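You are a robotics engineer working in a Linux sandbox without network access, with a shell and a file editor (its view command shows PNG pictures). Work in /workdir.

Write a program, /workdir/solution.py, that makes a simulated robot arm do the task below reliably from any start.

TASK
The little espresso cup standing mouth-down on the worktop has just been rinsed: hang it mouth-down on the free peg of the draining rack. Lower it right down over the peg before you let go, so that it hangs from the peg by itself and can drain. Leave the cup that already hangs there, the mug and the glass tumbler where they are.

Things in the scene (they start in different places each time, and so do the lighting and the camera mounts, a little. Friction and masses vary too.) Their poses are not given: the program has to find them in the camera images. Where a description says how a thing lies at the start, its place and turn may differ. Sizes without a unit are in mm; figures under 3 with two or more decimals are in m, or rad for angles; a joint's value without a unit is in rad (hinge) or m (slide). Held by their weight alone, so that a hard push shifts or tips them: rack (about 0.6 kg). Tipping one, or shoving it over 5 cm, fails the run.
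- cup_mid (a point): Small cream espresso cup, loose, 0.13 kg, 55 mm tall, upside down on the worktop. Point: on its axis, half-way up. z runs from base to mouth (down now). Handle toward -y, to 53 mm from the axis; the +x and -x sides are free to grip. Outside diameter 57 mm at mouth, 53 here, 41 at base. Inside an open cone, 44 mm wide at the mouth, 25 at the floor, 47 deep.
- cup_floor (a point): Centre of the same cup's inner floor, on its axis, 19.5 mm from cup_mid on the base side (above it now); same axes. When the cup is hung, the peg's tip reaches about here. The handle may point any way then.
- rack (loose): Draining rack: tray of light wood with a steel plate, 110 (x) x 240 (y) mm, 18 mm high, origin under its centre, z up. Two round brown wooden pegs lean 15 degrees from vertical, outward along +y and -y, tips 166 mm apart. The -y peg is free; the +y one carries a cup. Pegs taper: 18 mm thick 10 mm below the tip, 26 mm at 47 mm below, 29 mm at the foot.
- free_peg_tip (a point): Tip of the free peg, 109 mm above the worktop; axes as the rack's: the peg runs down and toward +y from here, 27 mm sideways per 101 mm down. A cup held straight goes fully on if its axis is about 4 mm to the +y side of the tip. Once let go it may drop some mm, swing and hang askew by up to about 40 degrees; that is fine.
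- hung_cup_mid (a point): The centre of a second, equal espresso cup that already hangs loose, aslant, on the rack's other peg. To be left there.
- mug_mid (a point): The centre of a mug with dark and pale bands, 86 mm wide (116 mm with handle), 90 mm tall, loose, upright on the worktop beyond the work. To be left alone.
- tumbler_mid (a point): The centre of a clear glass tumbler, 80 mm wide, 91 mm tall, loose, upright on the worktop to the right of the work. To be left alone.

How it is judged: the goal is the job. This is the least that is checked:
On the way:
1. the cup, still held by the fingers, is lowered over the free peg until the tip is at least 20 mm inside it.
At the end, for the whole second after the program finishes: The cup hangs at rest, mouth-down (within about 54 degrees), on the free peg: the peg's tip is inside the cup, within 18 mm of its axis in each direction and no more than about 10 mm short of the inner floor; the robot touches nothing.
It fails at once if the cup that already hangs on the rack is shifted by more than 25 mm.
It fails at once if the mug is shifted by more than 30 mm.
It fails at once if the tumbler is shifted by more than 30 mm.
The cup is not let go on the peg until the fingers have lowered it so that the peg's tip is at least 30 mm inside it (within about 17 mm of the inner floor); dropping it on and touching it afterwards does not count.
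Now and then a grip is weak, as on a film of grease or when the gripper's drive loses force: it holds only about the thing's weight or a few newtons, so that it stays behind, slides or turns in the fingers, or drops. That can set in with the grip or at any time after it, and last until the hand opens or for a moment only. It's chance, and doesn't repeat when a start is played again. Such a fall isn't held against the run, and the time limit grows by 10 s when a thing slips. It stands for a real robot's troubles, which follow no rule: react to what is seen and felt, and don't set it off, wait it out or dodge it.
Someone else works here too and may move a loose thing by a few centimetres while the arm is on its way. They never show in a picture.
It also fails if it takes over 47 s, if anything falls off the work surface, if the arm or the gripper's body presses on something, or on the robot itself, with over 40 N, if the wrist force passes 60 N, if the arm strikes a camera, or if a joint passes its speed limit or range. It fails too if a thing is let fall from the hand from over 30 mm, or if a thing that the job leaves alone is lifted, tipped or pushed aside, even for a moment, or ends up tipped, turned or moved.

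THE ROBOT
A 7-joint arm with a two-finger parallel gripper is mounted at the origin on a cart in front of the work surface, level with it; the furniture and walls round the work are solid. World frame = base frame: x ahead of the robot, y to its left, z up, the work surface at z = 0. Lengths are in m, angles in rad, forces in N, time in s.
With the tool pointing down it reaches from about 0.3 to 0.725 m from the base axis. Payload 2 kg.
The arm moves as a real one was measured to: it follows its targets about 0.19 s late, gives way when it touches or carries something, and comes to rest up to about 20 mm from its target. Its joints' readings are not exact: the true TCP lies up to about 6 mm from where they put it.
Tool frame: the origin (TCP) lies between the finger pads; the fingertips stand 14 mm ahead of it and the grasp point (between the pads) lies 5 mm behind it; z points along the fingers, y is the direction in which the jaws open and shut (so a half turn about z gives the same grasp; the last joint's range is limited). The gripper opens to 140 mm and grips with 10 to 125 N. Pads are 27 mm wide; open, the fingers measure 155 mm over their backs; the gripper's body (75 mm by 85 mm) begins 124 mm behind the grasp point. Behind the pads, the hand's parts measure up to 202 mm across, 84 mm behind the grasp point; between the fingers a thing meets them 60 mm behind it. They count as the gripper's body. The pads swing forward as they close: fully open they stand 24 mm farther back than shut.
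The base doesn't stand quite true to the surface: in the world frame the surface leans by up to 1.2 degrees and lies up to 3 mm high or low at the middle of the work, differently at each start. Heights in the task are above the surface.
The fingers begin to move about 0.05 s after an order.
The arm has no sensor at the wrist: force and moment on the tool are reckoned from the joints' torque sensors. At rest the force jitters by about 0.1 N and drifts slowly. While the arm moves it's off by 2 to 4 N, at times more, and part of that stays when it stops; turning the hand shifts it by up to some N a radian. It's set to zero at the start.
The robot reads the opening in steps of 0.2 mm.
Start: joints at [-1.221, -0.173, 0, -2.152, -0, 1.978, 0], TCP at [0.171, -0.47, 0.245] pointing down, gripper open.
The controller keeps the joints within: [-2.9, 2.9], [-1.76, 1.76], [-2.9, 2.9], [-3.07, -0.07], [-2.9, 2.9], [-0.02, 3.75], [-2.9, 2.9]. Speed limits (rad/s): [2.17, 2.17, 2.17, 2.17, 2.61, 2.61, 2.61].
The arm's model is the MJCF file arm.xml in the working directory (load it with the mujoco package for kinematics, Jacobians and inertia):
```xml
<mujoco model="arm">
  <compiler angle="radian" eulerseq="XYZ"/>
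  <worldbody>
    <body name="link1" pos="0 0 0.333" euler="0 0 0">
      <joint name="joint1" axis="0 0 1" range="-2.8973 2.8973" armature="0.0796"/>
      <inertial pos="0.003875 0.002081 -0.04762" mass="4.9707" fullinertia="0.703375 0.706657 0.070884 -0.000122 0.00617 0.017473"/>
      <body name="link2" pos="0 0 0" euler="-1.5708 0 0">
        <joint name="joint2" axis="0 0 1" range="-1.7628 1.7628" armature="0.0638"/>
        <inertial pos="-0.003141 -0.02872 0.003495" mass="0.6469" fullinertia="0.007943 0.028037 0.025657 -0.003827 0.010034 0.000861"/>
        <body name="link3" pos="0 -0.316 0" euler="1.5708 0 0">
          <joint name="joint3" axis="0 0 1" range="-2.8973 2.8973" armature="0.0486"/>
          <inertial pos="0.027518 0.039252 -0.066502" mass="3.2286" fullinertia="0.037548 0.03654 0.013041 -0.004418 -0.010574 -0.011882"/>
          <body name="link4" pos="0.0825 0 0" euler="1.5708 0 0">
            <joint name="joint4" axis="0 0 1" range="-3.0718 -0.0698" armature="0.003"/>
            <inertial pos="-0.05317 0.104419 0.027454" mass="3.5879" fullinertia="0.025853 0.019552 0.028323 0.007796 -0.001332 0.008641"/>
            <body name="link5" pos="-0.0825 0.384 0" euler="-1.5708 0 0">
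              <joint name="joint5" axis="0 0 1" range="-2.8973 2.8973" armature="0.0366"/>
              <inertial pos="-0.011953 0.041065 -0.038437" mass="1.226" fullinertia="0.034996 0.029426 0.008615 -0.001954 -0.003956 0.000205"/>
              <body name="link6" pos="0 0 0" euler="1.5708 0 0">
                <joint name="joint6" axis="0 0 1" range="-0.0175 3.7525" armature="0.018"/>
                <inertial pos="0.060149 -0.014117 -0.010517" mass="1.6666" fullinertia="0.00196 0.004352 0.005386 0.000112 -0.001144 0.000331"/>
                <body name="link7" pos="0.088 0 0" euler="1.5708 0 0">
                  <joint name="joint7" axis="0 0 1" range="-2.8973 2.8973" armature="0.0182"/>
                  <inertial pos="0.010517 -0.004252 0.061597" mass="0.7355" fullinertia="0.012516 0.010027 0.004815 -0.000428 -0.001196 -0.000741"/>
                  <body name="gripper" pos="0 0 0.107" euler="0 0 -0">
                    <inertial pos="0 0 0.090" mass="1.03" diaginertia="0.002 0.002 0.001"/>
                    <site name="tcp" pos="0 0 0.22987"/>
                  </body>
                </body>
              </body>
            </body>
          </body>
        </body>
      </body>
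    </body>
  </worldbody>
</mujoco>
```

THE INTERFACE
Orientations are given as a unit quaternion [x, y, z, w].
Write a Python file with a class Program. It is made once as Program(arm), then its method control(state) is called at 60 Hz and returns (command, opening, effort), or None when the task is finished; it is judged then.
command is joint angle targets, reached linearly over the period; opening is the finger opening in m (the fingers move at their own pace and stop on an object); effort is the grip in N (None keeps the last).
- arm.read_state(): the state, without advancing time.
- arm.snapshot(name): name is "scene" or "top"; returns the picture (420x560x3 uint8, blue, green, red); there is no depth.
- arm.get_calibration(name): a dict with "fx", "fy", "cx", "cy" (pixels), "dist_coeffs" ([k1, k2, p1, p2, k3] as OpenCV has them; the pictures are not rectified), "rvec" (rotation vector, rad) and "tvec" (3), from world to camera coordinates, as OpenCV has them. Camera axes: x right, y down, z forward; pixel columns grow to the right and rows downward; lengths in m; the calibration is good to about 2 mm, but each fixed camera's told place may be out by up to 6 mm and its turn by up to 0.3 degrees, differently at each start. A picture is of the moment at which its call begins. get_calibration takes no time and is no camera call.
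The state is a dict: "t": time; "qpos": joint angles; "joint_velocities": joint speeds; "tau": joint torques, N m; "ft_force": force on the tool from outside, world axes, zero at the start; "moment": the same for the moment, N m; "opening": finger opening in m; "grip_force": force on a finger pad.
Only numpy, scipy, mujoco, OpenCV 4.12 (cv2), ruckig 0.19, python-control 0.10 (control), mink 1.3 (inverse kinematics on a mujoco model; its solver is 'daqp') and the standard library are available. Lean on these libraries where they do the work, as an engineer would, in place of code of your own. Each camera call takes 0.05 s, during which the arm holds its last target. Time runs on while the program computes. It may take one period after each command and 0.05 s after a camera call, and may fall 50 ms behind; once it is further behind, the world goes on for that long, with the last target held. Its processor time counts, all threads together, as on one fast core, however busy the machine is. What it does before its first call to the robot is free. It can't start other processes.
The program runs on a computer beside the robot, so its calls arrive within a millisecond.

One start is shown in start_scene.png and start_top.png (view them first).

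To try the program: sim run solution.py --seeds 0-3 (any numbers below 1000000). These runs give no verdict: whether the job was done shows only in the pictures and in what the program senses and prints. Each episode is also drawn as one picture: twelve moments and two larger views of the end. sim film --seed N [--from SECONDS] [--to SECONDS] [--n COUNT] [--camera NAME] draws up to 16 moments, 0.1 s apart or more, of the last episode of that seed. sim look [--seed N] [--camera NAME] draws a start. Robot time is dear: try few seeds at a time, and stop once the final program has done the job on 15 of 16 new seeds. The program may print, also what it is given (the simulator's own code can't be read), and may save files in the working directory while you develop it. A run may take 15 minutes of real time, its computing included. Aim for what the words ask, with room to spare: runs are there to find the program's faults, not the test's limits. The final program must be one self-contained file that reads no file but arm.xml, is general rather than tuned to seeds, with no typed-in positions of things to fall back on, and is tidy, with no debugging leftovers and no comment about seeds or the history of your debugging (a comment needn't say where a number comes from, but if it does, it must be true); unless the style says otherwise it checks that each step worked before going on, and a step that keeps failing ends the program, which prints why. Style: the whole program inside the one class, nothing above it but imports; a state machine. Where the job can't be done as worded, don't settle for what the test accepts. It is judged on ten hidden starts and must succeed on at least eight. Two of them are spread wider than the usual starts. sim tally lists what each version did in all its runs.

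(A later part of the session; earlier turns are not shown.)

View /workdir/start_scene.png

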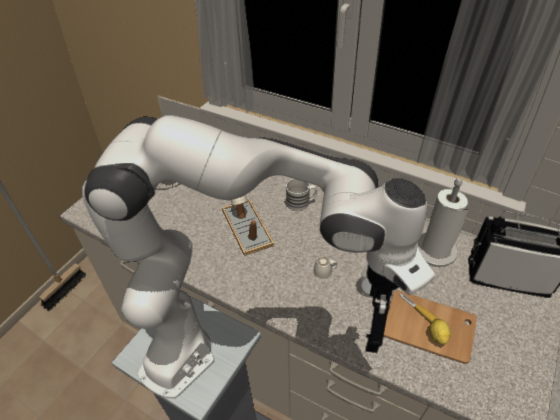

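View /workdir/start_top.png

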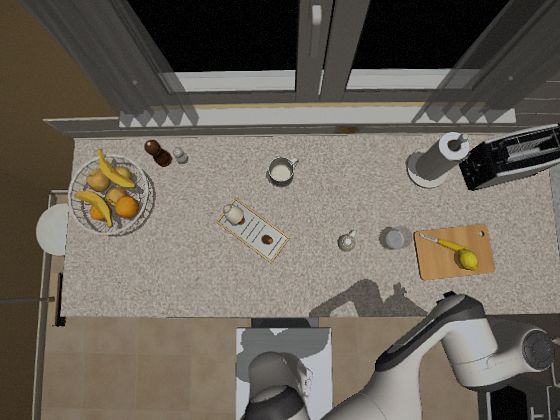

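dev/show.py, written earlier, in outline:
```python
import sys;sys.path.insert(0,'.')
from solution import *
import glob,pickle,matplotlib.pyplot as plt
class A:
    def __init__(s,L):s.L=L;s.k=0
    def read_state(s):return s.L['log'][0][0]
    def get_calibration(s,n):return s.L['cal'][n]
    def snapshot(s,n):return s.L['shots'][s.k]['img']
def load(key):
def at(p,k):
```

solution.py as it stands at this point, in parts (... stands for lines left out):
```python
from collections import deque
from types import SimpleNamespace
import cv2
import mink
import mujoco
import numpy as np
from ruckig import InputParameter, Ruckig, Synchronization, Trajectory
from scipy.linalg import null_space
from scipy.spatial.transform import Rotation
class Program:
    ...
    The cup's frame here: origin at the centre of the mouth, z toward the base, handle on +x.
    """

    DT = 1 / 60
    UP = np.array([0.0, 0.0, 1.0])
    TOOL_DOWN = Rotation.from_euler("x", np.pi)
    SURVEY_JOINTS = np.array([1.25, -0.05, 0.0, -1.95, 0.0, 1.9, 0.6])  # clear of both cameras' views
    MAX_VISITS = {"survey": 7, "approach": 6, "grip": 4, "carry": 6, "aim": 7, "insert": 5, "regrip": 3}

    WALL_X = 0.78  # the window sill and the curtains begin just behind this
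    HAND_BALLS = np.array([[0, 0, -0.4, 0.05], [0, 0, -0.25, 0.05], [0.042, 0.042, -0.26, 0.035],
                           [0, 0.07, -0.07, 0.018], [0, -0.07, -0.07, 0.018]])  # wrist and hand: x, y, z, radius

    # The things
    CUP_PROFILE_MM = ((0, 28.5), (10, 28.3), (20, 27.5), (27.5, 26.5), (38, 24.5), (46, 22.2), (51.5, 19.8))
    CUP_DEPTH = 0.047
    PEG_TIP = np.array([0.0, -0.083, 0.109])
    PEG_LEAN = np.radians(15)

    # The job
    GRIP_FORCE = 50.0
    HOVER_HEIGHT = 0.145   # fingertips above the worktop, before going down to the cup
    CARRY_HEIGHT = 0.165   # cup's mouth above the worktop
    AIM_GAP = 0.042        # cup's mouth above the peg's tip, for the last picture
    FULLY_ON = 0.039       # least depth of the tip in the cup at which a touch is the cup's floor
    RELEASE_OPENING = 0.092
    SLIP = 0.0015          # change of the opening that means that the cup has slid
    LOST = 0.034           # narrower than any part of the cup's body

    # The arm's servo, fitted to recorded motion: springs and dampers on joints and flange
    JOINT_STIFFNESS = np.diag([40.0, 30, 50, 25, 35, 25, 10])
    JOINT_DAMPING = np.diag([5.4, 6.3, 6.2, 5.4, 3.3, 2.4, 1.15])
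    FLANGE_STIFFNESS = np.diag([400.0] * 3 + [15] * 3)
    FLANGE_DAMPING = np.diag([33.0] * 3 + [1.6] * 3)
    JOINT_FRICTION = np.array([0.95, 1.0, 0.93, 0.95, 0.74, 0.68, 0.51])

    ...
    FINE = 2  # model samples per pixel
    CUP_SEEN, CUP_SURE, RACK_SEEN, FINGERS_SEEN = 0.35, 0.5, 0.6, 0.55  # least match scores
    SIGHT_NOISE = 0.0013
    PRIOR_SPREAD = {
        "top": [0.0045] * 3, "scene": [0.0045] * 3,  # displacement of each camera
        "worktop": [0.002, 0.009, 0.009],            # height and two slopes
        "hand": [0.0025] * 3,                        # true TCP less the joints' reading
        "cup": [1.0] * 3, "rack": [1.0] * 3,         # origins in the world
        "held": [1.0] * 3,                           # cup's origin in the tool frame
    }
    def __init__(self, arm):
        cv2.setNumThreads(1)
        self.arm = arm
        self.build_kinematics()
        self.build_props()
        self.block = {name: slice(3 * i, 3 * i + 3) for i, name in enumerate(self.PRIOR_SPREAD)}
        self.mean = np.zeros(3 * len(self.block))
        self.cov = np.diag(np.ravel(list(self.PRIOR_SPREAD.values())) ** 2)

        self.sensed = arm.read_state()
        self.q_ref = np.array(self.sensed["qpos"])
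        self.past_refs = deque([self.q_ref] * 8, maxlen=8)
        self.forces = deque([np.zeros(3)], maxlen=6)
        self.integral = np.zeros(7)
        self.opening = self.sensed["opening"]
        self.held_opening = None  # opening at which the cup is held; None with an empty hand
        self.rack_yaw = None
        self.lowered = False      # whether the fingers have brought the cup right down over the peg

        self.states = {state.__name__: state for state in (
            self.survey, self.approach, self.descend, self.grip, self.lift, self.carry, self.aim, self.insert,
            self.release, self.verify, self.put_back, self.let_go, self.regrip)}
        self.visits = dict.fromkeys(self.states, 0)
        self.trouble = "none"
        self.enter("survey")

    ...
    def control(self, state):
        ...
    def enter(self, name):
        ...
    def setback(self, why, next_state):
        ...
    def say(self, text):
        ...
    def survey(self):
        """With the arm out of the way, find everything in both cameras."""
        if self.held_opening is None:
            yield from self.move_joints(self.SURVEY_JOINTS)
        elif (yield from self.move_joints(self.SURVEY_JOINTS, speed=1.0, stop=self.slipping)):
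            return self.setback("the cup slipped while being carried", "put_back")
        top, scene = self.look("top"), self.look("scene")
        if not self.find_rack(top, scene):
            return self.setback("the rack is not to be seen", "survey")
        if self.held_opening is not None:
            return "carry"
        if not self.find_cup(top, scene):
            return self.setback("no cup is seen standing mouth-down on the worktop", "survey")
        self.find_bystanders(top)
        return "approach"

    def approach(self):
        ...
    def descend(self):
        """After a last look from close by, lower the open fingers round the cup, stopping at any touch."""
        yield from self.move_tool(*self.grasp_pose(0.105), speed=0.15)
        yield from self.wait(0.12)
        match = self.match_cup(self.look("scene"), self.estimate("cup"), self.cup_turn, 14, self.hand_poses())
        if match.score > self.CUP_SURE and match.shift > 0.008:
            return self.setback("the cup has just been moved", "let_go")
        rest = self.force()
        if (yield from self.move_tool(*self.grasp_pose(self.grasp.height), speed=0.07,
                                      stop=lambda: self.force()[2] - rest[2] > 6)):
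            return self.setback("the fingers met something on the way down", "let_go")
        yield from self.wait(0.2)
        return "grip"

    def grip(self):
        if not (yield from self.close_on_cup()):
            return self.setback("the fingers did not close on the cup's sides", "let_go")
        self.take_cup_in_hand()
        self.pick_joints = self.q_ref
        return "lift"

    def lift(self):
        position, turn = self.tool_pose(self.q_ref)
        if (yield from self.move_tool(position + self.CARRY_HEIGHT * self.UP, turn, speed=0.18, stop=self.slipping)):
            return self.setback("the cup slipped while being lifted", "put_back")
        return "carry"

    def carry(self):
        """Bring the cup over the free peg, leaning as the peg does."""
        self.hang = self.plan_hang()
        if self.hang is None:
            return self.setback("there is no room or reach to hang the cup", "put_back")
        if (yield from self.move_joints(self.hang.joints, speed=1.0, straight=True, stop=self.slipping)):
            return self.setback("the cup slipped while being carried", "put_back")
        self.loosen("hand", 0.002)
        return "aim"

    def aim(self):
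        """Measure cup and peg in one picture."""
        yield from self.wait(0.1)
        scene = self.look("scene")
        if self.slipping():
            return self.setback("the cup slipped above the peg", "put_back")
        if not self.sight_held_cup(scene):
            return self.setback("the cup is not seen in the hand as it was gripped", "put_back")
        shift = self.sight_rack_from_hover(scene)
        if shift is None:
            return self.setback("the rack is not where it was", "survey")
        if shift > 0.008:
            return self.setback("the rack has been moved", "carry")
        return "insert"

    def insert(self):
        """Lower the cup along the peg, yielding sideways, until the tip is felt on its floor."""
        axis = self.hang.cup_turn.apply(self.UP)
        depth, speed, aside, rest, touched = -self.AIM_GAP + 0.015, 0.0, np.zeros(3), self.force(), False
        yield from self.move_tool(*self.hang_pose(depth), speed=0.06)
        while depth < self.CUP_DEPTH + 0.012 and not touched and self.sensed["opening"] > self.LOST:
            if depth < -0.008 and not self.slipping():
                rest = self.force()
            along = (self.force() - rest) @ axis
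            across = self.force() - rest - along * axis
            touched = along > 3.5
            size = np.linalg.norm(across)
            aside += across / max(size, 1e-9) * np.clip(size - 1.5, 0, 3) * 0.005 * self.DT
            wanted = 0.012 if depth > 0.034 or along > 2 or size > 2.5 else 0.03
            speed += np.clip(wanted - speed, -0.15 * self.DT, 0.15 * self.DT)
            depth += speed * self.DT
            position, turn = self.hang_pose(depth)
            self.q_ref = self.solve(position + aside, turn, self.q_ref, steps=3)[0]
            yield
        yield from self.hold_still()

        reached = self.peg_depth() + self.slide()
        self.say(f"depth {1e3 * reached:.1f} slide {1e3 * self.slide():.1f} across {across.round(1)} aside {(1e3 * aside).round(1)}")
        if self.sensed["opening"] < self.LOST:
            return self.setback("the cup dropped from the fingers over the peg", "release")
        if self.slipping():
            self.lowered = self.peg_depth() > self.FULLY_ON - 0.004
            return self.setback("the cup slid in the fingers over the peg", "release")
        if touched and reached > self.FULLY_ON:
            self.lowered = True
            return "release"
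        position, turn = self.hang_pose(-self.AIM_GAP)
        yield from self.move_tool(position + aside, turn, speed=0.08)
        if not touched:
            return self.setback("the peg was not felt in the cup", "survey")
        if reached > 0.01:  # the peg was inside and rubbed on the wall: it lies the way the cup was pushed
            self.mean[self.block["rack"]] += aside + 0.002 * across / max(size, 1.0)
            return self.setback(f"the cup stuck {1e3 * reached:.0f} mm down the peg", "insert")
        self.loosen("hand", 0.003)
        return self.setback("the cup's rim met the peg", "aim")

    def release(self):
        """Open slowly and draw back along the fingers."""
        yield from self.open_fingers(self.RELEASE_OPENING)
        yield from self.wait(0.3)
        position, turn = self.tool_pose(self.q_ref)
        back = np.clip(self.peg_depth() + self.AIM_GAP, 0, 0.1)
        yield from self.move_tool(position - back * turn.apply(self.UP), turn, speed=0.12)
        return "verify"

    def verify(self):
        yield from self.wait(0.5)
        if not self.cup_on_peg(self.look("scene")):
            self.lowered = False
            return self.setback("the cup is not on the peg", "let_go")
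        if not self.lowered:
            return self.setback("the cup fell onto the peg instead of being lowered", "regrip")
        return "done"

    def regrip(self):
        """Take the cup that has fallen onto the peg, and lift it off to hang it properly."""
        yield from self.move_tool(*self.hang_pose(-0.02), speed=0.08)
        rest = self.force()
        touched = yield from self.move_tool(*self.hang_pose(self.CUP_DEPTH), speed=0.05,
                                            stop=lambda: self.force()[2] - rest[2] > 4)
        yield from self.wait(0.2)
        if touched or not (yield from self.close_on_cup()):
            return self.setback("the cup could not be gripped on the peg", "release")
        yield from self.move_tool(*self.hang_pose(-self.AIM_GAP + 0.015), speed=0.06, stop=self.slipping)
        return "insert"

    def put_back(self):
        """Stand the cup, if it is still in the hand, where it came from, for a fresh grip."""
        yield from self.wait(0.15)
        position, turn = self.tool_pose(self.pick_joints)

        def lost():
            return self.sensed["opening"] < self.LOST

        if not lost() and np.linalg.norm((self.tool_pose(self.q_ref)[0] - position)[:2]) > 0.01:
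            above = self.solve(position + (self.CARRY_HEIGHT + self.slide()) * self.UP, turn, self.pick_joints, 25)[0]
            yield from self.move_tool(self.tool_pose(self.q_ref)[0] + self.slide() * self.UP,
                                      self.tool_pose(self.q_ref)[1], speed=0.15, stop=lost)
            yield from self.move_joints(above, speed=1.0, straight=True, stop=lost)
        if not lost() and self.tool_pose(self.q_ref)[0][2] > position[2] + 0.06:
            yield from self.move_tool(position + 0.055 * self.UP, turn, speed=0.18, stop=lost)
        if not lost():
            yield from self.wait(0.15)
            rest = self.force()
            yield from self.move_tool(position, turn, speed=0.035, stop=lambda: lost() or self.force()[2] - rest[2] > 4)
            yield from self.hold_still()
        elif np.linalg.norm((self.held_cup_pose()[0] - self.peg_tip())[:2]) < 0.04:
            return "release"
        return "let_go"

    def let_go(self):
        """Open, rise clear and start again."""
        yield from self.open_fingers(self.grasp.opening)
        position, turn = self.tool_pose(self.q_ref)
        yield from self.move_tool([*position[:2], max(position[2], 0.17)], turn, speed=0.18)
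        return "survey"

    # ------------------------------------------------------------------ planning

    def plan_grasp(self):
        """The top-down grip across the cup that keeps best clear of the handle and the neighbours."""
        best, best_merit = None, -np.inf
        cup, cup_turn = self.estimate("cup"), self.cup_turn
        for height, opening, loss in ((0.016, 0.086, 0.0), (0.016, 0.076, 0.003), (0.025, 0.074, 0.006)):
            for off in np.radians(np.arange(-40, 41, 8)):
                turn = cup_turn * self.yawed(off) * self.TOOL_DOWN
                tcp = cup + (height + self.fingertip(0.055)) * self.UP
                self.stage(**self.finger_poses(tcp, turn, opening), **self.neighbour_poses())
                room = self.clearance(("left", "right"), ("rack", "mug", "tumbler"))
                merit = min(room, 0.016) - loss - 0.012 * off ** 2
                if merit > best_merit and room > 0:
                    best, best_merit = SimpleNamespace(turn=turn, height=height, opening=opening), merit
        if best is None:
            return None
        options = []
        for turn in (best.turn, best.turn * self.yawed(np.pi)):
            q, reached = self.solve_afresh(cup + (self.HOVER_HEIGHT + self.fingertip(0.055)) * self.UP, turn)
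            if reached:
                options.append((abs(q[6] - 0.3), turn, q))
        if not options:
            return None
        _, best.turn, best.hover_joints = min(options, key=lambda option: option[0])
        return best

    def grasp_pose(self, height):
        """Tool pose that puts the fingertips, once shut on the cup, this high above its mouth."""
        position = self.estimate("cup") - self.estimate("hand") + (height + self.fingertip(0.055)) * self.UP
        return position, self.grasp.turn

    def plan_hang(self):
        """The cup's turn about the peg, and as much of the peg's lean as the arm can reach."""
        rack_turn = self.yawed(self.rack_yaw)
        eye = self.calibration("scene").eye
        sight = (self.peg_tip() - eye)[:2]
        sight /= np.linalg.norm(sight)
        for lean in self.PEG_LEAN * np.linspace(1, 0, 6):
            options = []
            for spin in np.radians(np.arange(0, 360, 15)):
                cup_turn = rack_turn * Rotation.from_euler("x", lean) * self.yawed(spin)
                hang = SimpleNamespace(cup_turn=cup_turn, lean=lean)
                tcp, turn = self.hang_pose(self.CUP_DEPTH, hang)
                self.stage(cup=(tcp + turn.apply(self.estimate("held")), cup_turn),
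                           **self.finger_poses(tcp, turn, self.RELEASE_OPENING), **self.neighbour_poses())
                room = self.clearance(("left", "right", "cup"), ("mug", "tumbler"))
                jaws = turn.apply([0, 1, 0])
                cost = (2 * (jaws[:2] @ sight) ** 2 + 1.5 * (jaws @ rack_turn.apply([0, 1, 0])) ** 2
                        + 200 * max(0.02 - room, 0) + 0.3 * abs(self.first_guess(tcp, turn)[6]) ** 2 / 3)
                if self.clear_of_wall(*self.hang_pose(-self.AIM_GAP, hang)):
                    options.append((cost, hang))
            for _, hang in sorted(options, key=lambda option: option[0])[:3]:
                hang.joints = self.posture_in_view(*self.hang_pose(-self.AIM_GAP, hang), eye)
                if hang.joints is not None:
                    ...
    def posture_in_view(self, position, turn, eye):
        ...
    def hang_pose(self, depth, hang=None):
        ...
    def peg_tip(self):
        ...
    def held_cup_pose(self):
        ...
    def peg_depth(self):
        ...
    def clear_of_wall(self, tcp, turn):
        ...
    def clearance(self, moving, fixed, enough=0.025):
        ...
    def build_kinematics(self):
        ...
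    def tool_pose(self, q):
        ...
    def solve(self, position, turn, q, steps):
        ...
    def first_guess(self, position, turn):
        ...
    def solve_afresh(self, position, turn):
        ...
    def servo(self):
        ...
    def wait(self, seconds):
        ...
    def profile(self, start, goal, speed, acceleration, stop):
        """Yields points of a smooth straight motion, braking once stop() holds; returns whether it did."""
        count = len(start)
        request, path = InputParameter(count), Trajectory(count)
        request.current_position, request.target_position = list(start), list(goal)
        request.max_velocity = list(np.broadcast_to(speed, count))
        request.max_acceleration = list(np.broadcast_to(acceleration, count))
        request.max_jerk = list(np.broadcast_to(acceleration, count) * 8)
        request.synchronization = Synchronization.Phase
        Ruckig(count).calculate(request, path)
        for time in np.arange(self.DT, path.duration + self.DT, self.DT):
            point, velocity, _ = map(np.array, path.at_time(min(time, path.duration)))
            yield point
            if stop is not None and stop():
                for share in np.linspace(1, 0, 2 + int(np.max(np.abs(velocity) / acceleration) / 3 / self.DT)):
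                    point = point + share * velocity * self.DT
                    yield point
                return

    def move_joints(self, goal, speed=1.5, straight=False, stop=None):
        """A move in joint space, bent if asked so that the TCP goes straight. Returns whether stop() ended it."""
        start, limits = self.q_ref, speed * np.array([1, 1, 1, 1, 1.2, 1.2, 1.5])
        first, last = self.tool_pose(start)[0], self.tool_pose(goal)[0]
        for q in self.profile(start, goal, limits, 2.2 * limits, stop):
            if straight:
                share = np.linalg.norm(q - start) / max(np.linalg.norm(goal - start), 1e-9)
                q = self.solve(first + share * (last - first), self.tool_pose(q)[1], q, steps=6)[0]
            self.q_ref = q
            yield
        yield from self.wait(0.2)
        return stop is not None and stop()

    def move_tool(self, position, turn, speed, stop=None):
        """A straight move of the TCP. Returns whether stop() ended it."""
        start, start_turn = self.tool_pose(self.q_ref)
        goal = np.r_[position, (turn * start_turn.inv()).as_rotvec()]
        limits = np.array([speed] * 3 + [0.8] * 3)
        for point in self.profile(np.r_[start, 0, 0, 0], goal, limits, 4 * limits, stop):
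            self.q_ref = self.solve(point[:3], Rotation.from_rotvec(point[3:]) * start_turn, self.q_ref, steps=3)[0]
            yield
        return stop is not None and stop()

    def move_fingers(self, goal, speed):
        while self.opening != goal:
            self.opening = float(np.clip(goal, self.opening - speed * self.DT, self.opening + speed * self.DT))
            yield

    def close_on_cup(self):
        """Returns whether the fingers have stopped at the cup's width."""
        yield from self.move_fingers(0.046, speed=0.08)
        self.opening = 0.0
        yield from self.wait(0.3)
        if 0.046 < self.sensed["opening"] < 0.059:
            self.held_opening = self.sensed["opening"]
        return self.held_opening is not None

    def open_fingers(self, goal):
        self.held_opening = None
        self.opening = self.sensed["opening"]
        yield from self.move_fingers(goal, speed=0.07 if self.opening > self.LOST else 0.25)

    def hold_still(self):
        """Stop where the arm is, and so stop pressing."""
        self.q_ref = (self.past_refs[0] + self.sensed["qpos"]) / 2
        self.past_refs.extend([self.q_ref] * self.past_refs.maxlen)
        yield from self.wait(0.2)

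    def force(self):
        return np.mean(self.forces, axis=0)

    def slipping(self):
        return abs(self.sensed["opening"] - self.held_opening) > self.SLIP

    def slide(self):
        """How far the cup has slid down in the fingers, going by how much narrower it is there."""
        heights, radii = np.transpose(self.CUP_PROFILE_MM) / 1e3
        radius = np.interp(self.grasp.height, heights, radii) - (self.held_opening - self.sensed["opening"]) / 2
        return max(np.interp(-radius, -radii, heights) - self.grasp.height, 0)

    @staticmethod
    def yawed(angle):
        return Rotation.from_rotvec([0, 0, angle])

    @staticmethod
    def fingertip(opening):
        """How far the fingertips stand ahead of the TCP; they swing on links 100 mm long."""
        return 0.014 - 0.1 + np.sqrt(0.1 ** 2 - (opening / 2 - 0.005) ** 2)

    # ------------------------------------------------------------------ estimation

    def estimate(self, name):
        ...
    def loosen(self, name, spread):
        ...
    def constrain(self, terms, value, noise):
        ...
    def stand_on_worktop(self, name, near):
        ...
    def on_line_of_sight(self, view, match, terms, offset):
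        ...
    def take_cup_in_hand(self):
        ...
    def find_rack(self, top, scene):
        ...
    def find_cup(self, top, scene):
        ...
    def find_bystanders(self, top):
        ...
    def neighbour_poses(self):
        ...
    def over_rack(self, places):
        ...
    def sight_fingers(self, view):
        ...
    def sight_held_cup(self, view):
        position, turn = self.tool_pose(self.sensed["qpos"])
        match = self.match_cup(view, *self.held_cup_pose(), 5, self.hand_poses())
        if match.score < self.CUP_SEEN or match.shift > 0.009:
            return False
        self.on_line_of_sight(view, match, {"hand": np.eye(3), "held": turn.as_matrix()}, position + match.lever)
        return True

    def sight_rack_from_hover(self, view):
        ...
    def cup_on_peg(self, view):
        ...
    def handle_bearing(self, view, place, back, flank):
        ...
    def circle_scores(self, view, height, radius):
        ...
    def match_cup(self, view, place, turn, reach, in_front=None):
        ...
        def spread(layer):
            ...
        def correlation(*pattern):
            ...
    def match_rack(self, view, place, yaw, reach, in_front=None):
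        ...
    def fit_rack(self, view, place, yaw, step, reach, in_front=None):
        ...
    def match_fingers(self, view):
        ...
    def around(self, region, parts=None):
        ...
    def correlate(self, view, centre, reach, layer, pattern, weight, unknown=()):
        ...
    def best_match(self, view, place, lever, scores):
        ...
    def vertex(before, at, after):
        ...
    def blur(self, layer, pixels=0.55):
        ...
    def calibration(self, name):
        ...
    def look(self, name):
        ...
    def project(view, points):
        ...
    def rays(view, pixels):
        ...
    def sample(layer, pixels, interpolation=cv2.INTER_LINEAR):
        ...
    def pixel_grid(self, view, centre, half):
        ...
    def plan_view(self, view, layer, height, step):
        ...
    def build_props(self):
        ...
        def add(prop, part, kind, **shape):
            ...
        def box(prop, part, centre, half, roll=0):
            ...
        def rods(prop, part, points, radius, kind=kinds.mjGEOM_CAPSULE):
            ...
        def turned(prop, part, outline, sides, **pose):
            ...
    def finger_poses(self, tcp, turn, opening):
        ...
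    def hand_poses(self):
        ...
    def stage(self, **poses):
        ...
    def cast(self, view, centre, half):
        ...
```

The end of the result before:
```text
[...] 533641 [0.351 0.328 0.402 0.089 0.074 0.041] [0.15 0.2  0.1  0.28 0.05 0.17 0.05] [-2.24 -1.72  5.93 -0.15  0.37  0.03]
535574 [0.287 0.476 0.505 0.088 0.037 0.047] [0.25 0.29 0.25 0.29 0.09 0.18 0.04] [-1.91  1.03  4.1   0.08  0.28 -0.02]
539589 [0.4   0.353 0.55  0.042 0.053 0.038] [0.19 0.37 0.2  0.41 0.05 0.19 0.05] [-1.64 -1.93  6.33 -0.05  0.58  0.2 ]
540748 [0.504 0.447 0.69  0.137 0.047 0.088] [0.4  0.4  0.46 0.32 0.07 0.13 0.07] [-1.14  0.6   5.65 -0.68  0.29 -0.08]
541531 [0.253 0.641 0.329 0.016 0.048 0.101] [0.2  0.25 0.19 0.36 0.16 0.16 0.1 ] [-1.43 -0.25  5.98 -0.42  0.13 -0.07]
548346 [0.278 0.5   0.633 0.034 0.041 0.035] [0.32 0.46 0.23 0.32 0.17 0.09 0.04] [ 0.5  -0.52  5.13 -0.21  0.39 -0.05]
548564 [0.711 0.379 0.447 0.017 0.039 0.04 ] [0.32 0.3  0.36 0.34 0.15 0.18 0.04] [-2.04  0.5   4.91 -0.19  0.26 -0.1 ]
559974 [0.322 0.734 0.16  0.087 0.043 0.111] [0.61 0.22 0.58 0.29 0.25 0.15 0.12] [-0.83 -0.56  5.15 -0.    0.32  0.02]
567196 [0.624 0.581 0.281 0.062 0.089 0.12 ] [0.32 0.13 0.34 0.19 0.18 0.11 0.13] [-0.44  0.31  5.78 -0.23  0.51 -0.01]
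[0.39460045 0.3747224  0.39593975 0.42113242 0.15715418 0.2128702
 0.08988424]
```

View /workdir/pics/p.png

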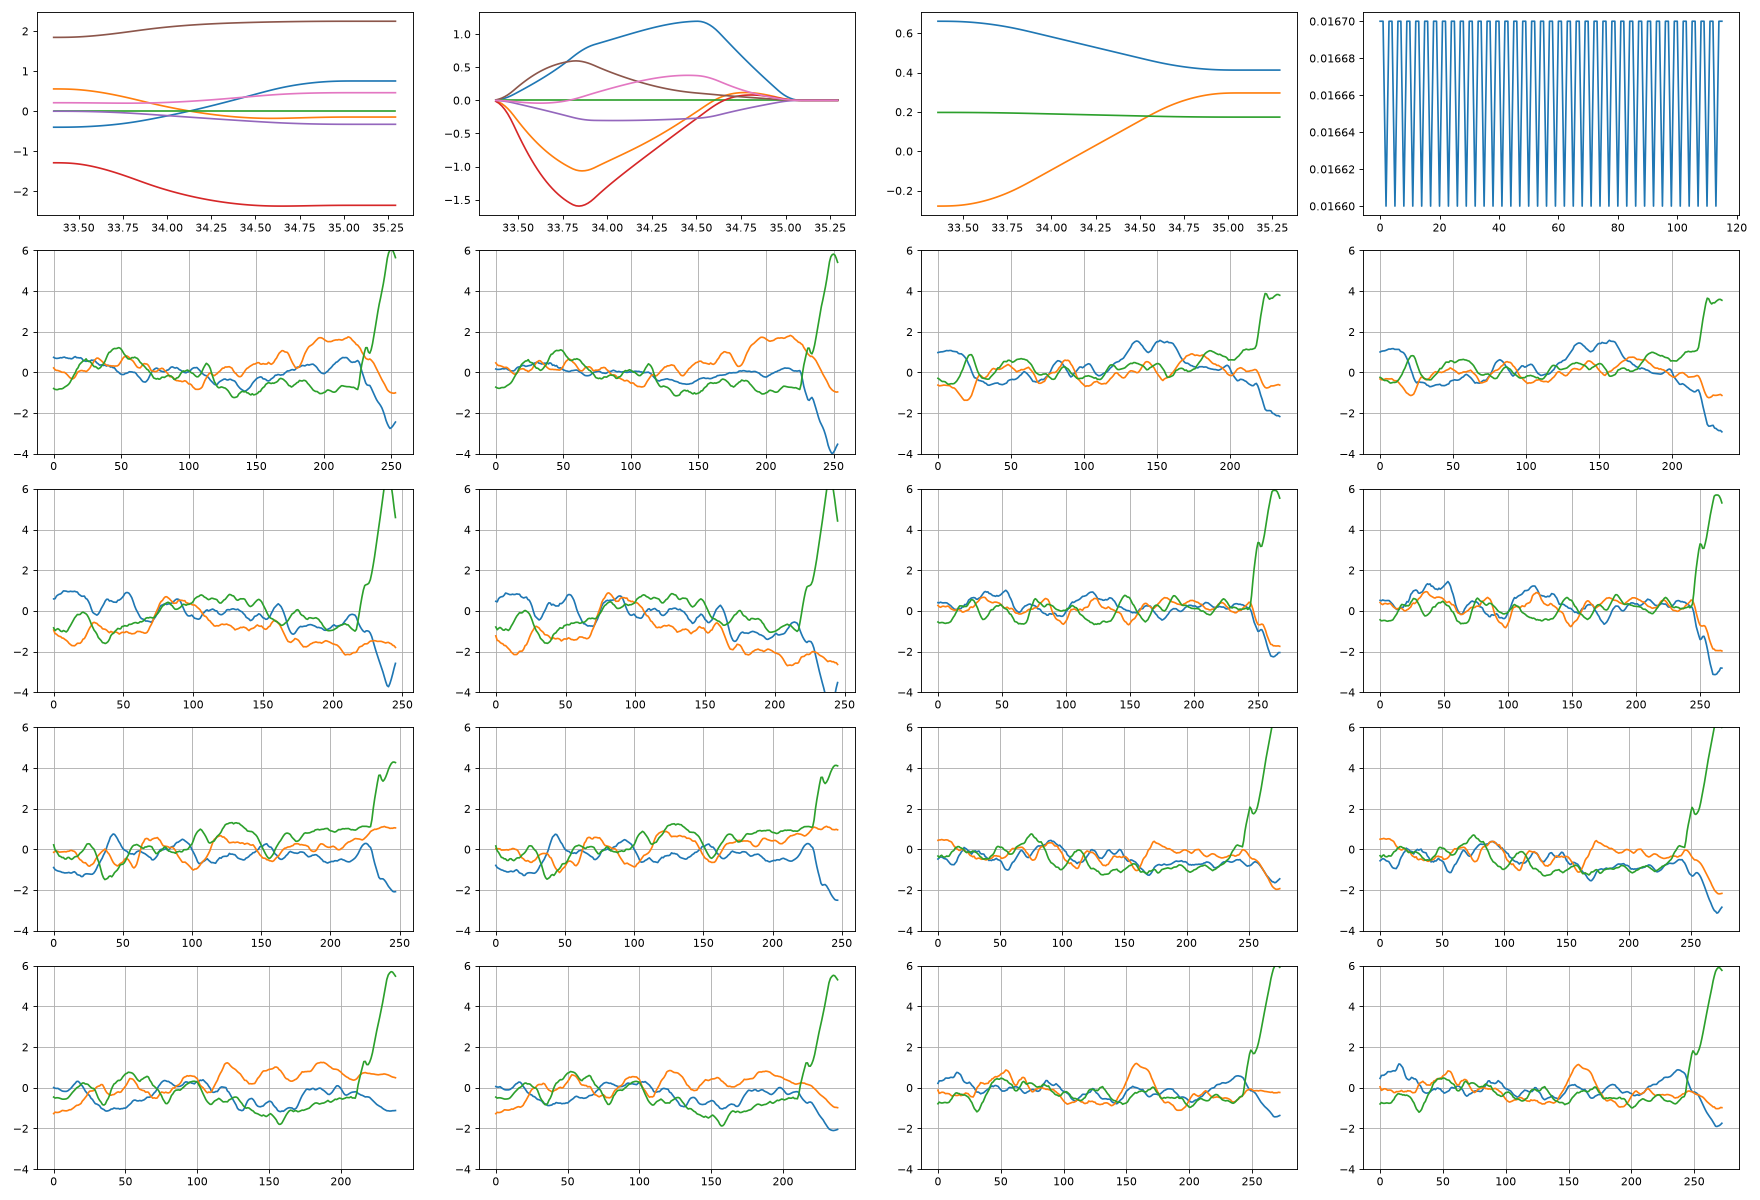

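```bash
cd /workdir; python - <<'E'
s=open('solution.py').read()
def between(a,b,new):
    global s
    i=s.index(a);j=s.index(b,i);s=s[:i]+new+s[j:]
def rep(a,b):
    global s
    assert s.count(a)==1,(a,s.count(a));s=s.replace(a,b)
rep("((0, 28.5), (10, 28.3), (20, 27.5), (27.5, 26.5), (38, 24.5), (46, 22.2), (51.5, 19.8))","((0, 28.5), (16, 27.8), (27.5, 26.5), (39, 24.2), (47, 21.7), (51.5, 19.6))")
between("    SLIP = ","    # The arm's servo",'''    PAD_GIVE = 7.4e-5      # how much smaller the opening reads per newton of grip
    SLIP = 0.0012          # change of the gripped width that means that the cup has slid
    LOST = 0.038           # narrower than any part of the cup's body

''')
rep('"grip": 4,','"grip": 6,')
rep("self.held_opening = None  # opening at which the cup is held; None with an empty hand","self.held_width = None    # the cup's width where it was gripped; None with an empty hand")
s=s.replace("held_opening","held_width")
between("    def grip(self)","    def lift",'''    def grip(self):
        if not (yield from self.close_on_cup()):
            return self.setback("the fingers did not close on the cup's sides", "let_go")
        if self.slipping():
            yield from self.open_fingers(self.grasp.opening)
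            return self.setback("the grip is weak", "grip")
        self.take_cup_in_hand()
        self.pick_joints = self.q_ref
        return "lift"

''')
rep('''speed=1.0, straight=True, stop=self.slipping)):
            return self.setback("the cup slipped while being carried", "put_back")
        self.loosen("hand", 0.002)''','''speed=1.0, level=True, stop=self.slipping)):
            return self.setback("the cup slipped while being carried", "put_back")
        self.loosen("hand", 0.0025)''')
between("    def aim(self)","    def release",'''    def aim(self):
        """Measure cup and peg in one picture."""
        yield from self.wait(0.1)
        scene = self.look("scene")
        if self.lost():
            return self.setback("the cup dropped from the fingers over the peg", "release")
        if not self.sight_held_cup(scene):
            return self.setback("the cup is not seen in the hand as it was gripped", "put_back")
        shift = self.sight_rack_from_hover(scene)
        if shift is None:
            return self.setback("the rack is not where it was", "survey")
        if shift > 0.008:
            return self.setback("the rack has been moved", "carry")
        return "insert"

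    def insert(self):
        """Lower the cup over the peg, and decide from what was felt whether it may be let go."""
        felt = yield from self.lower_onto_peg()
        yield from self.hold_still()
        self.say(f"depth {1e3 * felt.depth:.1f} slide {1e3 * self.slide():.1f} across {felt.across.round(1)} aside {(1e3 * felt.aside).round(1)}")
        if self.lost():
            self.lowered = False
            return self.setback("the cup dropped from the fingers over the peg", "release")
        if felt.depth > self.FULLY_ON and (self.cup_on_peg(self.look("scene")) if self.slipping() else felt.touched):
            self.lowered = felt.held_throughout
            return "release"

        position, turn = self.hang_pose(-self.AIM_GAP)
        yield from self.move_tool(position + felt.aside, turn, speed=0.08, stop=self.lost)
        if self.slipping():
            return self.setback("the cup slipped and did not go over the peg", "put_back")
        if felt.touched and felt.depth > 0.01:  # the peg was inside and rubbed: it lies the way the cup was pushed
            self.mean[self.block["rack"]] += felt.aside + 0.002 * felt.across / max(np.linalg.norm(felt.across), 1)
            return self.setback(f"the cup stuck {1e3 * felt.depth:.0f} mm down the peg", "insert")
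        self.loosen("hand", 0.003)
        return self.setback("the cup's rim met the peg" if felt.touched else "the peg was not felt in the cup", "aim")

''')
between("    def verify(self)","    # ------------------------------------------------------------------ planning",'''    def verify(self):
        yield from self.wait(0.5)
        if not self.cup_on_peg(self.look("scene")):
            self.lowered = False
            return self.setback("the cup is not on the peg", "let_go")
        if not self.lowered:
            return self.setback("the cup fell onto the peg instead of being lowered", "regrip")
        return "done"

    def regrip(self):
        """Take the cup that has fallen onto the peg, and lift it off to hang it properly."""
        yield from self.move_tool(*self.hang_pose(-self.AIM_GAP + 0.01), speed=0.08)
        touched = yield from self.move_tool(*self.hang_pose(self.CUP_DEPTH), speed=0.05, stop=self.touch_sensor(4))
        yield from self.wait(0.2)
        if touched or not (yield from self.close_on_cup()) or self.slipping():
            return self.setback("the cup could not be gripped on the peg", "release")
        yield from self.move_tool(*self.hang_pose(-self.AIM_GAP + 0.015), speed=0.06, stop=self.slipping)
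        return "insert"

    def put_back(self):
        """Stand the cup, if it is still in the hand, where it came from, for a fresh grip."""
        place, turn = self.tool_pose(self.pick_joints)
        here, here_turn = self.tool_pose(self.q_ref)
        if not self.lost() and np.linalg.norm((here - place)[:2]) > 0.01:
            sag = self.slide() * self.UP
            above = self.solve(place + self.CARRY_HEIGHT * self.UP + sag, turn, self.pick_joints, steps=25)[0]
            yield from self.move_tool(here + sag, here_turn, speed=0.15, stop=self.lost)
            yield from self.move_joints(above, speed=1.0, level=True, stop=self.lost)
        if self.tool_pose(self.q_ref)[0][2] > place[2] + 0.05:
            yield from self.move_tool(place + 0.04 * self.UP, turn, speed=0.18, stop=self.lost)
        yield from self.wait(0.15)
        touch = self.touch_sensor(4)
        yield from self.move_tool(place, turn, speed=0.035, stop=lambda: self.lost() or touch())
        yield from self.hold_still()

        if self.lost():
            over_peg = np.linalg.norm((self.held_cup_pose()[0] - self.peg_tip())[:2]) < 0.04
            return self.setback("the cup is out of the fingers", "release" if over_peg else "let_go")
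        if self.gives_up:
            yield from self.rise_clear()
            return "failed"
        yield from self.rise_clear()
        return "approach"

    def let_go(self):
        yield from self.rise_clear()
        return "survey"

    # ------------------------------------------------------------------ steps of the states

    def close_on_cup(self):
        """Returns whether the fingers have stopped at the cup's width."""
        yield from self.move_fingers(0.046, speed=0.08)
        self.opening = 0.0
        yield from self.wait(0.25)
        if 0.05 < self.width() < 0.061:
            self.held_width = self.width()
        return self.held_width is not None

    def open_fingers(self, goal):
        speed = 0.25 if self.lost() else 0.07
        self.held_width, self.opening = None, self.sensed["opening"]
        yield from self.move_fingers(goal, speed)

    def rise_clear(self):
        yield from self.open_fingers(self.grasp.opening)
        position, turn = self.tool_pose(self.q_ref)
        position[2] = max(position[2], self.grasp_pose(self.HOVER_HEIGHT)[0][2])
        yield from self.move_tool(position, turn, speed=0.18)

    def lower_onto_peg(self):
        """Go down along the peg, yielding sideways, until something is felt. Returns what was felt, and where."""
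        axis = self.hang.cup_turn.apply(self.UP)
        felt = SimpleNamespace(touched=False, held_throughout=True, aside=np.zeros(3), across=np.zeros(3))
        depth, speed = -self.AIM_GAP + 0.015, 0.0
        yield from self.move_tool(*self.hang_pose(depth), speed=0.06, stop=self.lost)
        rest = self.force()
        while depth < self.CUP_DEPTH + 0.012 and not felt.touched and not self.lost():
            push = self.force() - rest
            if depth < -0.01:
                rest += 0.1 * push
            elif np.linalg.norm(push) < 1.8:  # the reading's drift is slow; a touch is quick
                rest += np.clip(push, -0.6, 0.6) * 2 * self.DT
            along = push @ axis
            felt.touched, felt.across = along > 3.5, push - along * axis
            if self.sensed["grip_force"] < 0.2 and depth < self.FULLY_ON or self.slide() > 0.015:
                felt.held_throughout = False

            sideways = np.linalg.norm(felt.across)
            if sideways > 1.8 and depth > 0.01:
                step = felt.across / sideways * min(sideways - 1.8, 2) * 0.006 * self.DT
                felt.aside = np.clip(felt.aside + step, -0.008, 0.008)
            wanted = 0.012 if depth > 0.034 or along > 2 or sideways > 2.5 else 0.03
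            speed += np.clip(wanted - speed, -0.15 * self.DT, 0.15 * self.DT)
            depth += speed * self.DT
            position, turn = self.hang_pose(depth)
            self.q_ref = self.solve(position + felt.aside, turn, self.q_ref, steps=3)[0]
            yield
        felt.depth = self.peg_depth() + self.slide()
        return felt

''')
rep('''        if self.gives_up:
            yield from self.rise_clear()
            return "failed"
        yield from self.rise_clear()
        return "approach"
''','''        yield from self.rise_clear()
        return "failed" if self.hopeless else "approach"
''')
rep('''        if self.hang is None:
''','''        if self.hang is None:
            self.hopeless = True
''')
rep("        self.rack_yaw = None\n","        self.rack_yaw = None\n        self.hopeless = False     # whether only putting the cup down is left to do\n")
rep('''        rest = self.force()
        if (yield from self.move_tool(*self.grasp_pose(self.grasp.height), speed=0.07,
                                      stop=lambda: self.force()[2] - rest[2] > 6)):''','''        if (yield from self.move_tool(*self.grasp_pose(self.grasp.height), speed=0.07, stop=self.touch_sensor(5))):''')
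i=s.index("    def close_on_cup",s.index("def move_fingers"));j=s.index("    def hold_still");s=s[:i]+s[j:]
between("    def slipping","    @staticmethod\n    def yawed",'''    def touch_sensor(self, newtons):
        """A test for something pushing the tool upward by so much more than now."""
        rest = self.force()[2]
        return lambda: self.force()[2] - rest > newtons

    def width(self):
        return self.sensed["opening"] + self.PAD_GIVE * self.sensed["grip_force"]

    def lost(self):
        return self.width() < self.LOST

    def slipping(self):
        return self.sensed["grip_force"] < 0.7 * self.GRIP_FORCE or abs(self.width() - self.held_width) > self.SLIP

    def slide(self):
        """How far the cup has slid down in the fingers, going by how much narrower it is there."""
        if self.held_width - self.width() < self.SLIP:
            return 0.0
        heights, radii = np.transpose(self.CUP_PROFILE_MM) / 1e3
        radius = np.interp(self.grasp.height, heights, radii) - (self.held_width - self.width()) / 2
        return np.interp(-radius, -radii, heights) - self.grasp.height

''')
between("    def move_joints","    def move_tool",'''    def move_joints(self, goal, speed=1.4, level=False, stop=None):
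        """A move in joint space; if level, the TCP's height changes evenly. Returns whether stop() ended it."""
        if stop is not None and stop():
            return True
        start, limits = self.q_ref, speed * np.array([1.07, 0.8, 1, 0.9, 1.1, 1.1, 1.4])
        heights = [self.tool_pose(q)[0][2] for q in (start, goal)]
        for q in self.profile(start, goal, limits, 2.2 * limits, stop):
            if level:
                position, turn = self.tool_pose(q)
                position[2] = np.interp(np.linalg.norm(q - start), [0, np.linalg.norm(goal - start)], heights)
                q = self.solve(position, turn, q, steps=6)[0]
            self.q_ref = q
            yield
        yield from self.wait(0.2)
        return stop is not None and stop()

''')
rep('''        start, start_turn = self.tool_pose(self.q_ref)
''','''        if stop is not None and stop():
            return True
        start, start_turn = self.tool_pose(self.q_ref)
''')
rep('''        match = self.match_cup(view, *self.held_cup_pose(), 5, self.hand_poses())
        if match.score < self.CUP_SEEN or match.shift > 0.009:
            return False
        self.on_line''','''        mouth, cup_turn = self.held_cup_pose()
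        match = self.match_cup(view, mouth - cup_turn.apply(self.slide() * self.UP), cup_turn, 6, self.hand_poses())
        if match.score < self.CUP_SEEN or match.shift > 0.012:
            return False
        if not self.slipping():
            self.on_line''')
rep("((0.016, 0.086, 0.0), (0.016, 0.076, 0.003)","((0.015, 0.086, 0.0), (0.015, 0.076, 0.003)")
open('solution.py','w').write(s)
E
sed -i 's/held_opening/held_width/g' dev/tail.py dev/show.py
cat > dev/t12.py <<'E'
import sys;sys.path.insert(0,'dev')
from show import *
p,L=load('535574')
for i,x in enumerate(L['log']):
    if x[2]=='carry' and i%5==0:print(round(x[0]['t'],2),x[0]['joint_velocities'].round(2),(L['log'][i-6][1]-x[0]['qpos']).round(3))
E
python dev/t12.py
```

```text
33.36 [ 0.    0.   -0.    0.01 -0.   -0.02 -0.  ] [-0.    -0.002  0.    -0.004  0.     0.001  0.   ]
33.44 [-0. -0. -0. -0.  0. -0.  0.] [-0.    -0.002  0.    -0.003 -0.    -0.     0.   ]
33.52 [ 0.03 -0.08  0.   -0.13 -0.    0.01 -0.11] [ 0.    -0.003  0.    -0.005 -0.     0.002  0.004]
33.61 [ 0.14 -0.35  0.   -0.58 -0.05  0.23 -0.05] [ 0.001 -0.005 -0.    -0.008 -0.002  0.006  0.01 ]
33.69 [ 0.27 -0.63  0.   -1.02 -0.14  0.45  0.  ] [ 0.002 -0.006 -0.    -0.009 -0.002  0.004  0.008]
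33.77 [ 0.43 -0.83  0.   -1.17 -0.19  0.59 -0.  ] [ 0.002 -0.006 -0.001 -0.012 -0.    -0.002  0.005]
33.86 [ 0.59 -1.01  0.   -1.17 -0.23  0.6   0.  ] [ 0.    -0.005 -0.001 -0.032  0.001 -0.008  0.003]
33.94 [ 0.75 -1.16  0.   -1.16 -0.27  0.51  0.04] [-0.001  0.    -0.001 -0.065  0.    -0.006  0.003]
34.02 [ 0.84 -1.14  0.01 -1.24 -0.28  0.35  0.13] [-0.001  0.01  -0.001 -0.095 -0.001  0.004  0.003]
34.11 [ 0.9  -0.96  0.01 -1.38 -0.3   0.36  0.18] [-0.001  0.018 -0.001 -0.099 -0.002  0.015  0.003]
34.19 [ 0.97 -0.71  0.01 -1.49 -0.31  0.4   0.25] [-0.001  0.017 -0.001 -0.077 -0.002  0.015  0.002]
34.27 [ 1.04 -0.49  0.01 -1.54 -0.31  0.34  0.32] [-0.001  0.004 -0.001 -0.033 -0.002  0.009  0.   ]
34.36 [ 1.1  -0.35  0.   -1.2  -0.34  0.43  0.4 ] [-0.001 -0.014 -0.001  0.015  0.    -0.004 -0.004]
34.44 [ 1.13 -0.37  0.01 -0.52 -0.31  0.25  0.38] [-0.001 -0.026 -0.001  0.032  0.004 -0.02  -0.009]
34.52 [ 1.16 -0.44  0.   -0.15 -0.23 -0.    0.29] [ 0.001 -0.023 -0.001  0.016  0.002 -0.013 -0.005]
34.61 [ 1.18 -0.37  0.   -0.13 -0.24  0.    0.3 ] [ 0.002 -0.007 -0.001 -0.    -0.002 -0.004  0.002]
34.69 [ 1.11 -0.13  0.   -0.16 -0.24 -0.    0.33] [ 0.002  0.009 -0.001 -0.    -0.003  0.005  0.004]
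34.77 [ 0.88  0.14  0.   -0.02 -0.2   0.    0.26] [-0.     0.011 -0.001  0.006 -0.001  0.011  0.001]
34.86 [ 0.61  0.2  -0.    0.03 -0.14  0.19  0.14] [-0.     0.005 -0.001  0.01  -0.001  0.006 -0.   ]
34.94 [ 0.38  0.16 -0.    0.1  -0.09  0.07  0.06] [ 0.003 -0.001 -0.001  0.011 -0.    -0.003  0.001]
35.02 [ 0.2   0.06  0.    0.11 -0.03 -0.    0.01] [ 0.005 -0.004 -0.001  0.006 -0.    -0.002  0.004]
35.11 [ 0.05  0.   -0.    0.06 -0.    0.   -0.  ] [ 0.005 -0.003 -0.001  0.002 -0.001 -0.002  0.005]
35.19 [-0.  0. -0. -0. -0. -0.  0.] [ 0.004 -0.003 -0.001 -0.001 -0.001 -0.001  0.005]
35.27 [-0.    0.   -0.   -0.   -0.   -0.01 -0.  ] [ 0.004 -0.003 -0.001 -0.001 -0.001 -0.001  0.005]
```

```bash
cd /workdir; cat > dev/fault.py <<'E'

_Logged = Program
class Program(_Logged):
    def enter(s, name):
        if not hasattr(s,'once'): s.once=True; s.t0=None
        if s.once and FAULT.startswith('bias') and name=='insert':
            s.once=False; s.mean[s.block['rack']]+=np.array(eval(FAULT[4:]))/1e3
        if s.once and FAULT=='stale' and name=='carry':
            s.once=False; s.mean[s.block['rack']]+=[.02,-.025,0]; s.rack_yaw+=.15
        if s.t0 is None and name=={'weak':'carry','droppeg':'insert','dropair':'carry'}.get(FAULT): s.t0=s.sensed['t']
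        _Logged.enter(s,name)
    def control(s, st):
        if FAULT=='weak' and s.t0 and s.once and st['t']>s.t0+1.0:
            st=dict(st,opening=st['opening']+st['grip_force']/2*7.4e-5,grip_force=st['grip_force']/2)
            if s.held_width is None: s.once=False
        r=_Logged.control(s,st)
        T={'droppeg':1.6,'dropair':.6}.get(FAULT)
        if r and T and s.t0 and s.t0+T<st['t']<s.t0+T+.12: r=(r[0],.062,r[2])
        return r
E
cat > dev/inj.sh <<'E'
#!/bin/bash
cd /workdir; (cat solution.py dev/tail.py; echo "FAULT='$1'"; cat dev/fault.py) > dev/inj.py; echo "== $1"; sim run dev/inj.py --seeds $2 2>&1 | sed 's/peaks (forces smoothed over 0.04 s; joint_speed as a share of its limit)//' | grep -v "t:rack" | tee -a dev/inj.log
E
chmod +x dev/inj.sh; mv runs runs1; mkdir runs
dev/inj.sh "bias(7,6,0)" 10; dev/inj.sh "bias(-14,-15,0)" 11; dev/inj.sh stale 12;  dev/inj.sh weak 14; dev/inj.sh droppeg 17; dev/inj.sh dropair 19
```

```text
== bias(7,6,0)
seed 10: ran (26.36 s, 0.28 s of it while the program computed)
  : {'wrist_N': 5.88, 'joint_speed': 0.69}
  printed:
    [  8.5 s] the grip is weak -> grip
    [  9.3 s] the cup slipped while being lifted -> put_back
    [ 22.4 s] depth 45.4 slide 0.0 across [-0.9 -0.8 -0.1] aside [0. 0. 0.]
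    [ 24.9 s] on peg 0.46
    [ 24.9 s] done: the cup hangs on the peg
    survey@0.0 approach@2.4 descend@4.5 grip@7.2 grip@8.5 lift@9.2 put_back@9.3 approach@11.5 descend@11.9 grip@14.7 lift@15.4 carry@16.7 aim@18.1 insert@18.2 release@22.4 verify@24.4 done@24.9
    key 541100
seed 10 drawn, picture: /workdir/pics/film_68_10.png
1 run
== bias(-14,-15,0)
seed 11: ran (19.65 s, 0.22 s of it while the program computed)
  : {'wrist_N': 4.53, 'joint_speed': 0.69}
  printed:
    [ 15.7 s] depth 49.0 slide 0.0 across [-0.9 -0.4  0.1] aside [ 0.   0.5 -0.1]
    [ 18.2 s] on peg 0.75
    [ 18.2 s] done: the cup hangs on the peg
    survey@0.0 approach@2.4 descend@4.5 grip@7.3 lift@8.0 carry@9.3 aim@11.0 insert@11.1 release@15.7 verify@17.7 done@18.2
    key 552919
seed 11 drawn, picture: /workdir/pics/film_69_11.png
1 run
== stale
seed 12: ran (20.47 s, 0.31 s of it while the program computed)
  : {'wrist_N': 4.5, 'joint_speed': 0.69}
  printed:
    [ 11.2 s] the rack has been moved -> carry
    [ 16.5 s] depth 47.9 slide 0.0 across [-0.6 -1.   0.1] aside [0. 0. 0.]
    [ 19.0 s] on peg 0.70
    [ 19.0 s] done: the cup hangs on the peg
    survey@0.0 approach@2.4 descend@4.3 grip@7.1 lift@7.8 carry@9.1 aim@11.1 carry@11.2 aim@12.1 insert@12.2 release@16.5 verify@18.5 done@19.0
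    key 542796
seed 12 drawn, picture: /workdir/pics/film_70_12.png
1 run
== weak
seed 14: ran (33.29 s, 0.26 s of it while the program computed)
  : {'wrist_N': 4.95, 'joint_speed': 0.69}
  printed:
    [ 10.8 s] the cup slipped while being carried -> put_back
    [ 29.4 s] depth 47.0 slide 0.0 across [-0.3 -0.6  0.1] aside [0. 0. 0.]
    [ 31.9 s] on peg 0.79
    [ 31.9 s] done: the cup hangs on the peg
    survey@0.0 approach@2.4 descend@4.6 grip@7.4 lift@8.1 carry@9.4 put_back@10.8 approach@17.0 descend@17.4 grip@20.1 lift@20.9 carry@22.2 aim@24.9 insert@25.0 release@29.4 verify@31.4 done@31.9
    key 554630
seed 14 drawn, picture: /workdir/pics/film_71_14.png
1 run
== droppeg
seed 17: ran (28.36 s, 0.51 s of it while the program computed)
  : {'wrist_N': 9.49, 'joint_speed': 0.69}
  printed:
    [ 13.9 s] depth 40.0 slide 36.5 across [-0.3  0.2  0. ] aside [0. 0. 0.]
    [ 13.9 s] the cup dropped from the fingers over the peg -> release
    [ 15.8 s] on peg 0.77
    [ 15.8 s] the cup fell onto the peg instead of being lowered -> regrip
    [ 24.5 s] depth 46.4 slide 0.0 across [-1.1  0.  -0.2] aside [0. 0. 0.]
    [ 26.9 s] on peg 0.76
    [ 26.9 s] done: the cup hangs on the peg
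    survey@0.0 approach@2.4 descend@4.7 grip@7.4 lift@8.2 carry@9.5 aim@11.7 insert@11.8 release@13.9 verify@15.3 regrip@15.8 insert@21.0 release@24.5 verify@26.4 done@26.9
    key 524725
seed 17 drawn, picture: /workdir/pics/film_72_17.png
1 run
== dropair
seed 19: ran (29.02 s, 0.54 s of it while the program computed)
  : {'wrist_N': 5.36, 'joint_speed': 0.76}
  printed:
    [ 10.4 s] the cup slipped while being carried -> put_back
    [ 10.7 s] the cup is out of the fingers -> let_go
    [ 25.1 s] depth 44.4 slide 0.0 across [-0.2 -0.7  0.1] aside [0. 0. 0.]
    [ 27.6 s] on peg 0.76
    [ 27.6 s] done: the cup hangs on the peg
    survey@0.0 approach@2.4 descend@4.5 grip@7.3 lift@8.0 carry@9.3 put_back@10.4 let_go@10.7 survey@11.1 approach@12.6 descend@14.6 grip@17.4 lift@18.0 carry@19.3 aim@20.9 insert@21.0 release@25.1 verify@27.1 done@27.6
    key 548564
seed 19 drawn, picture: /workdir/pics/film_73_19.png
1 run
```

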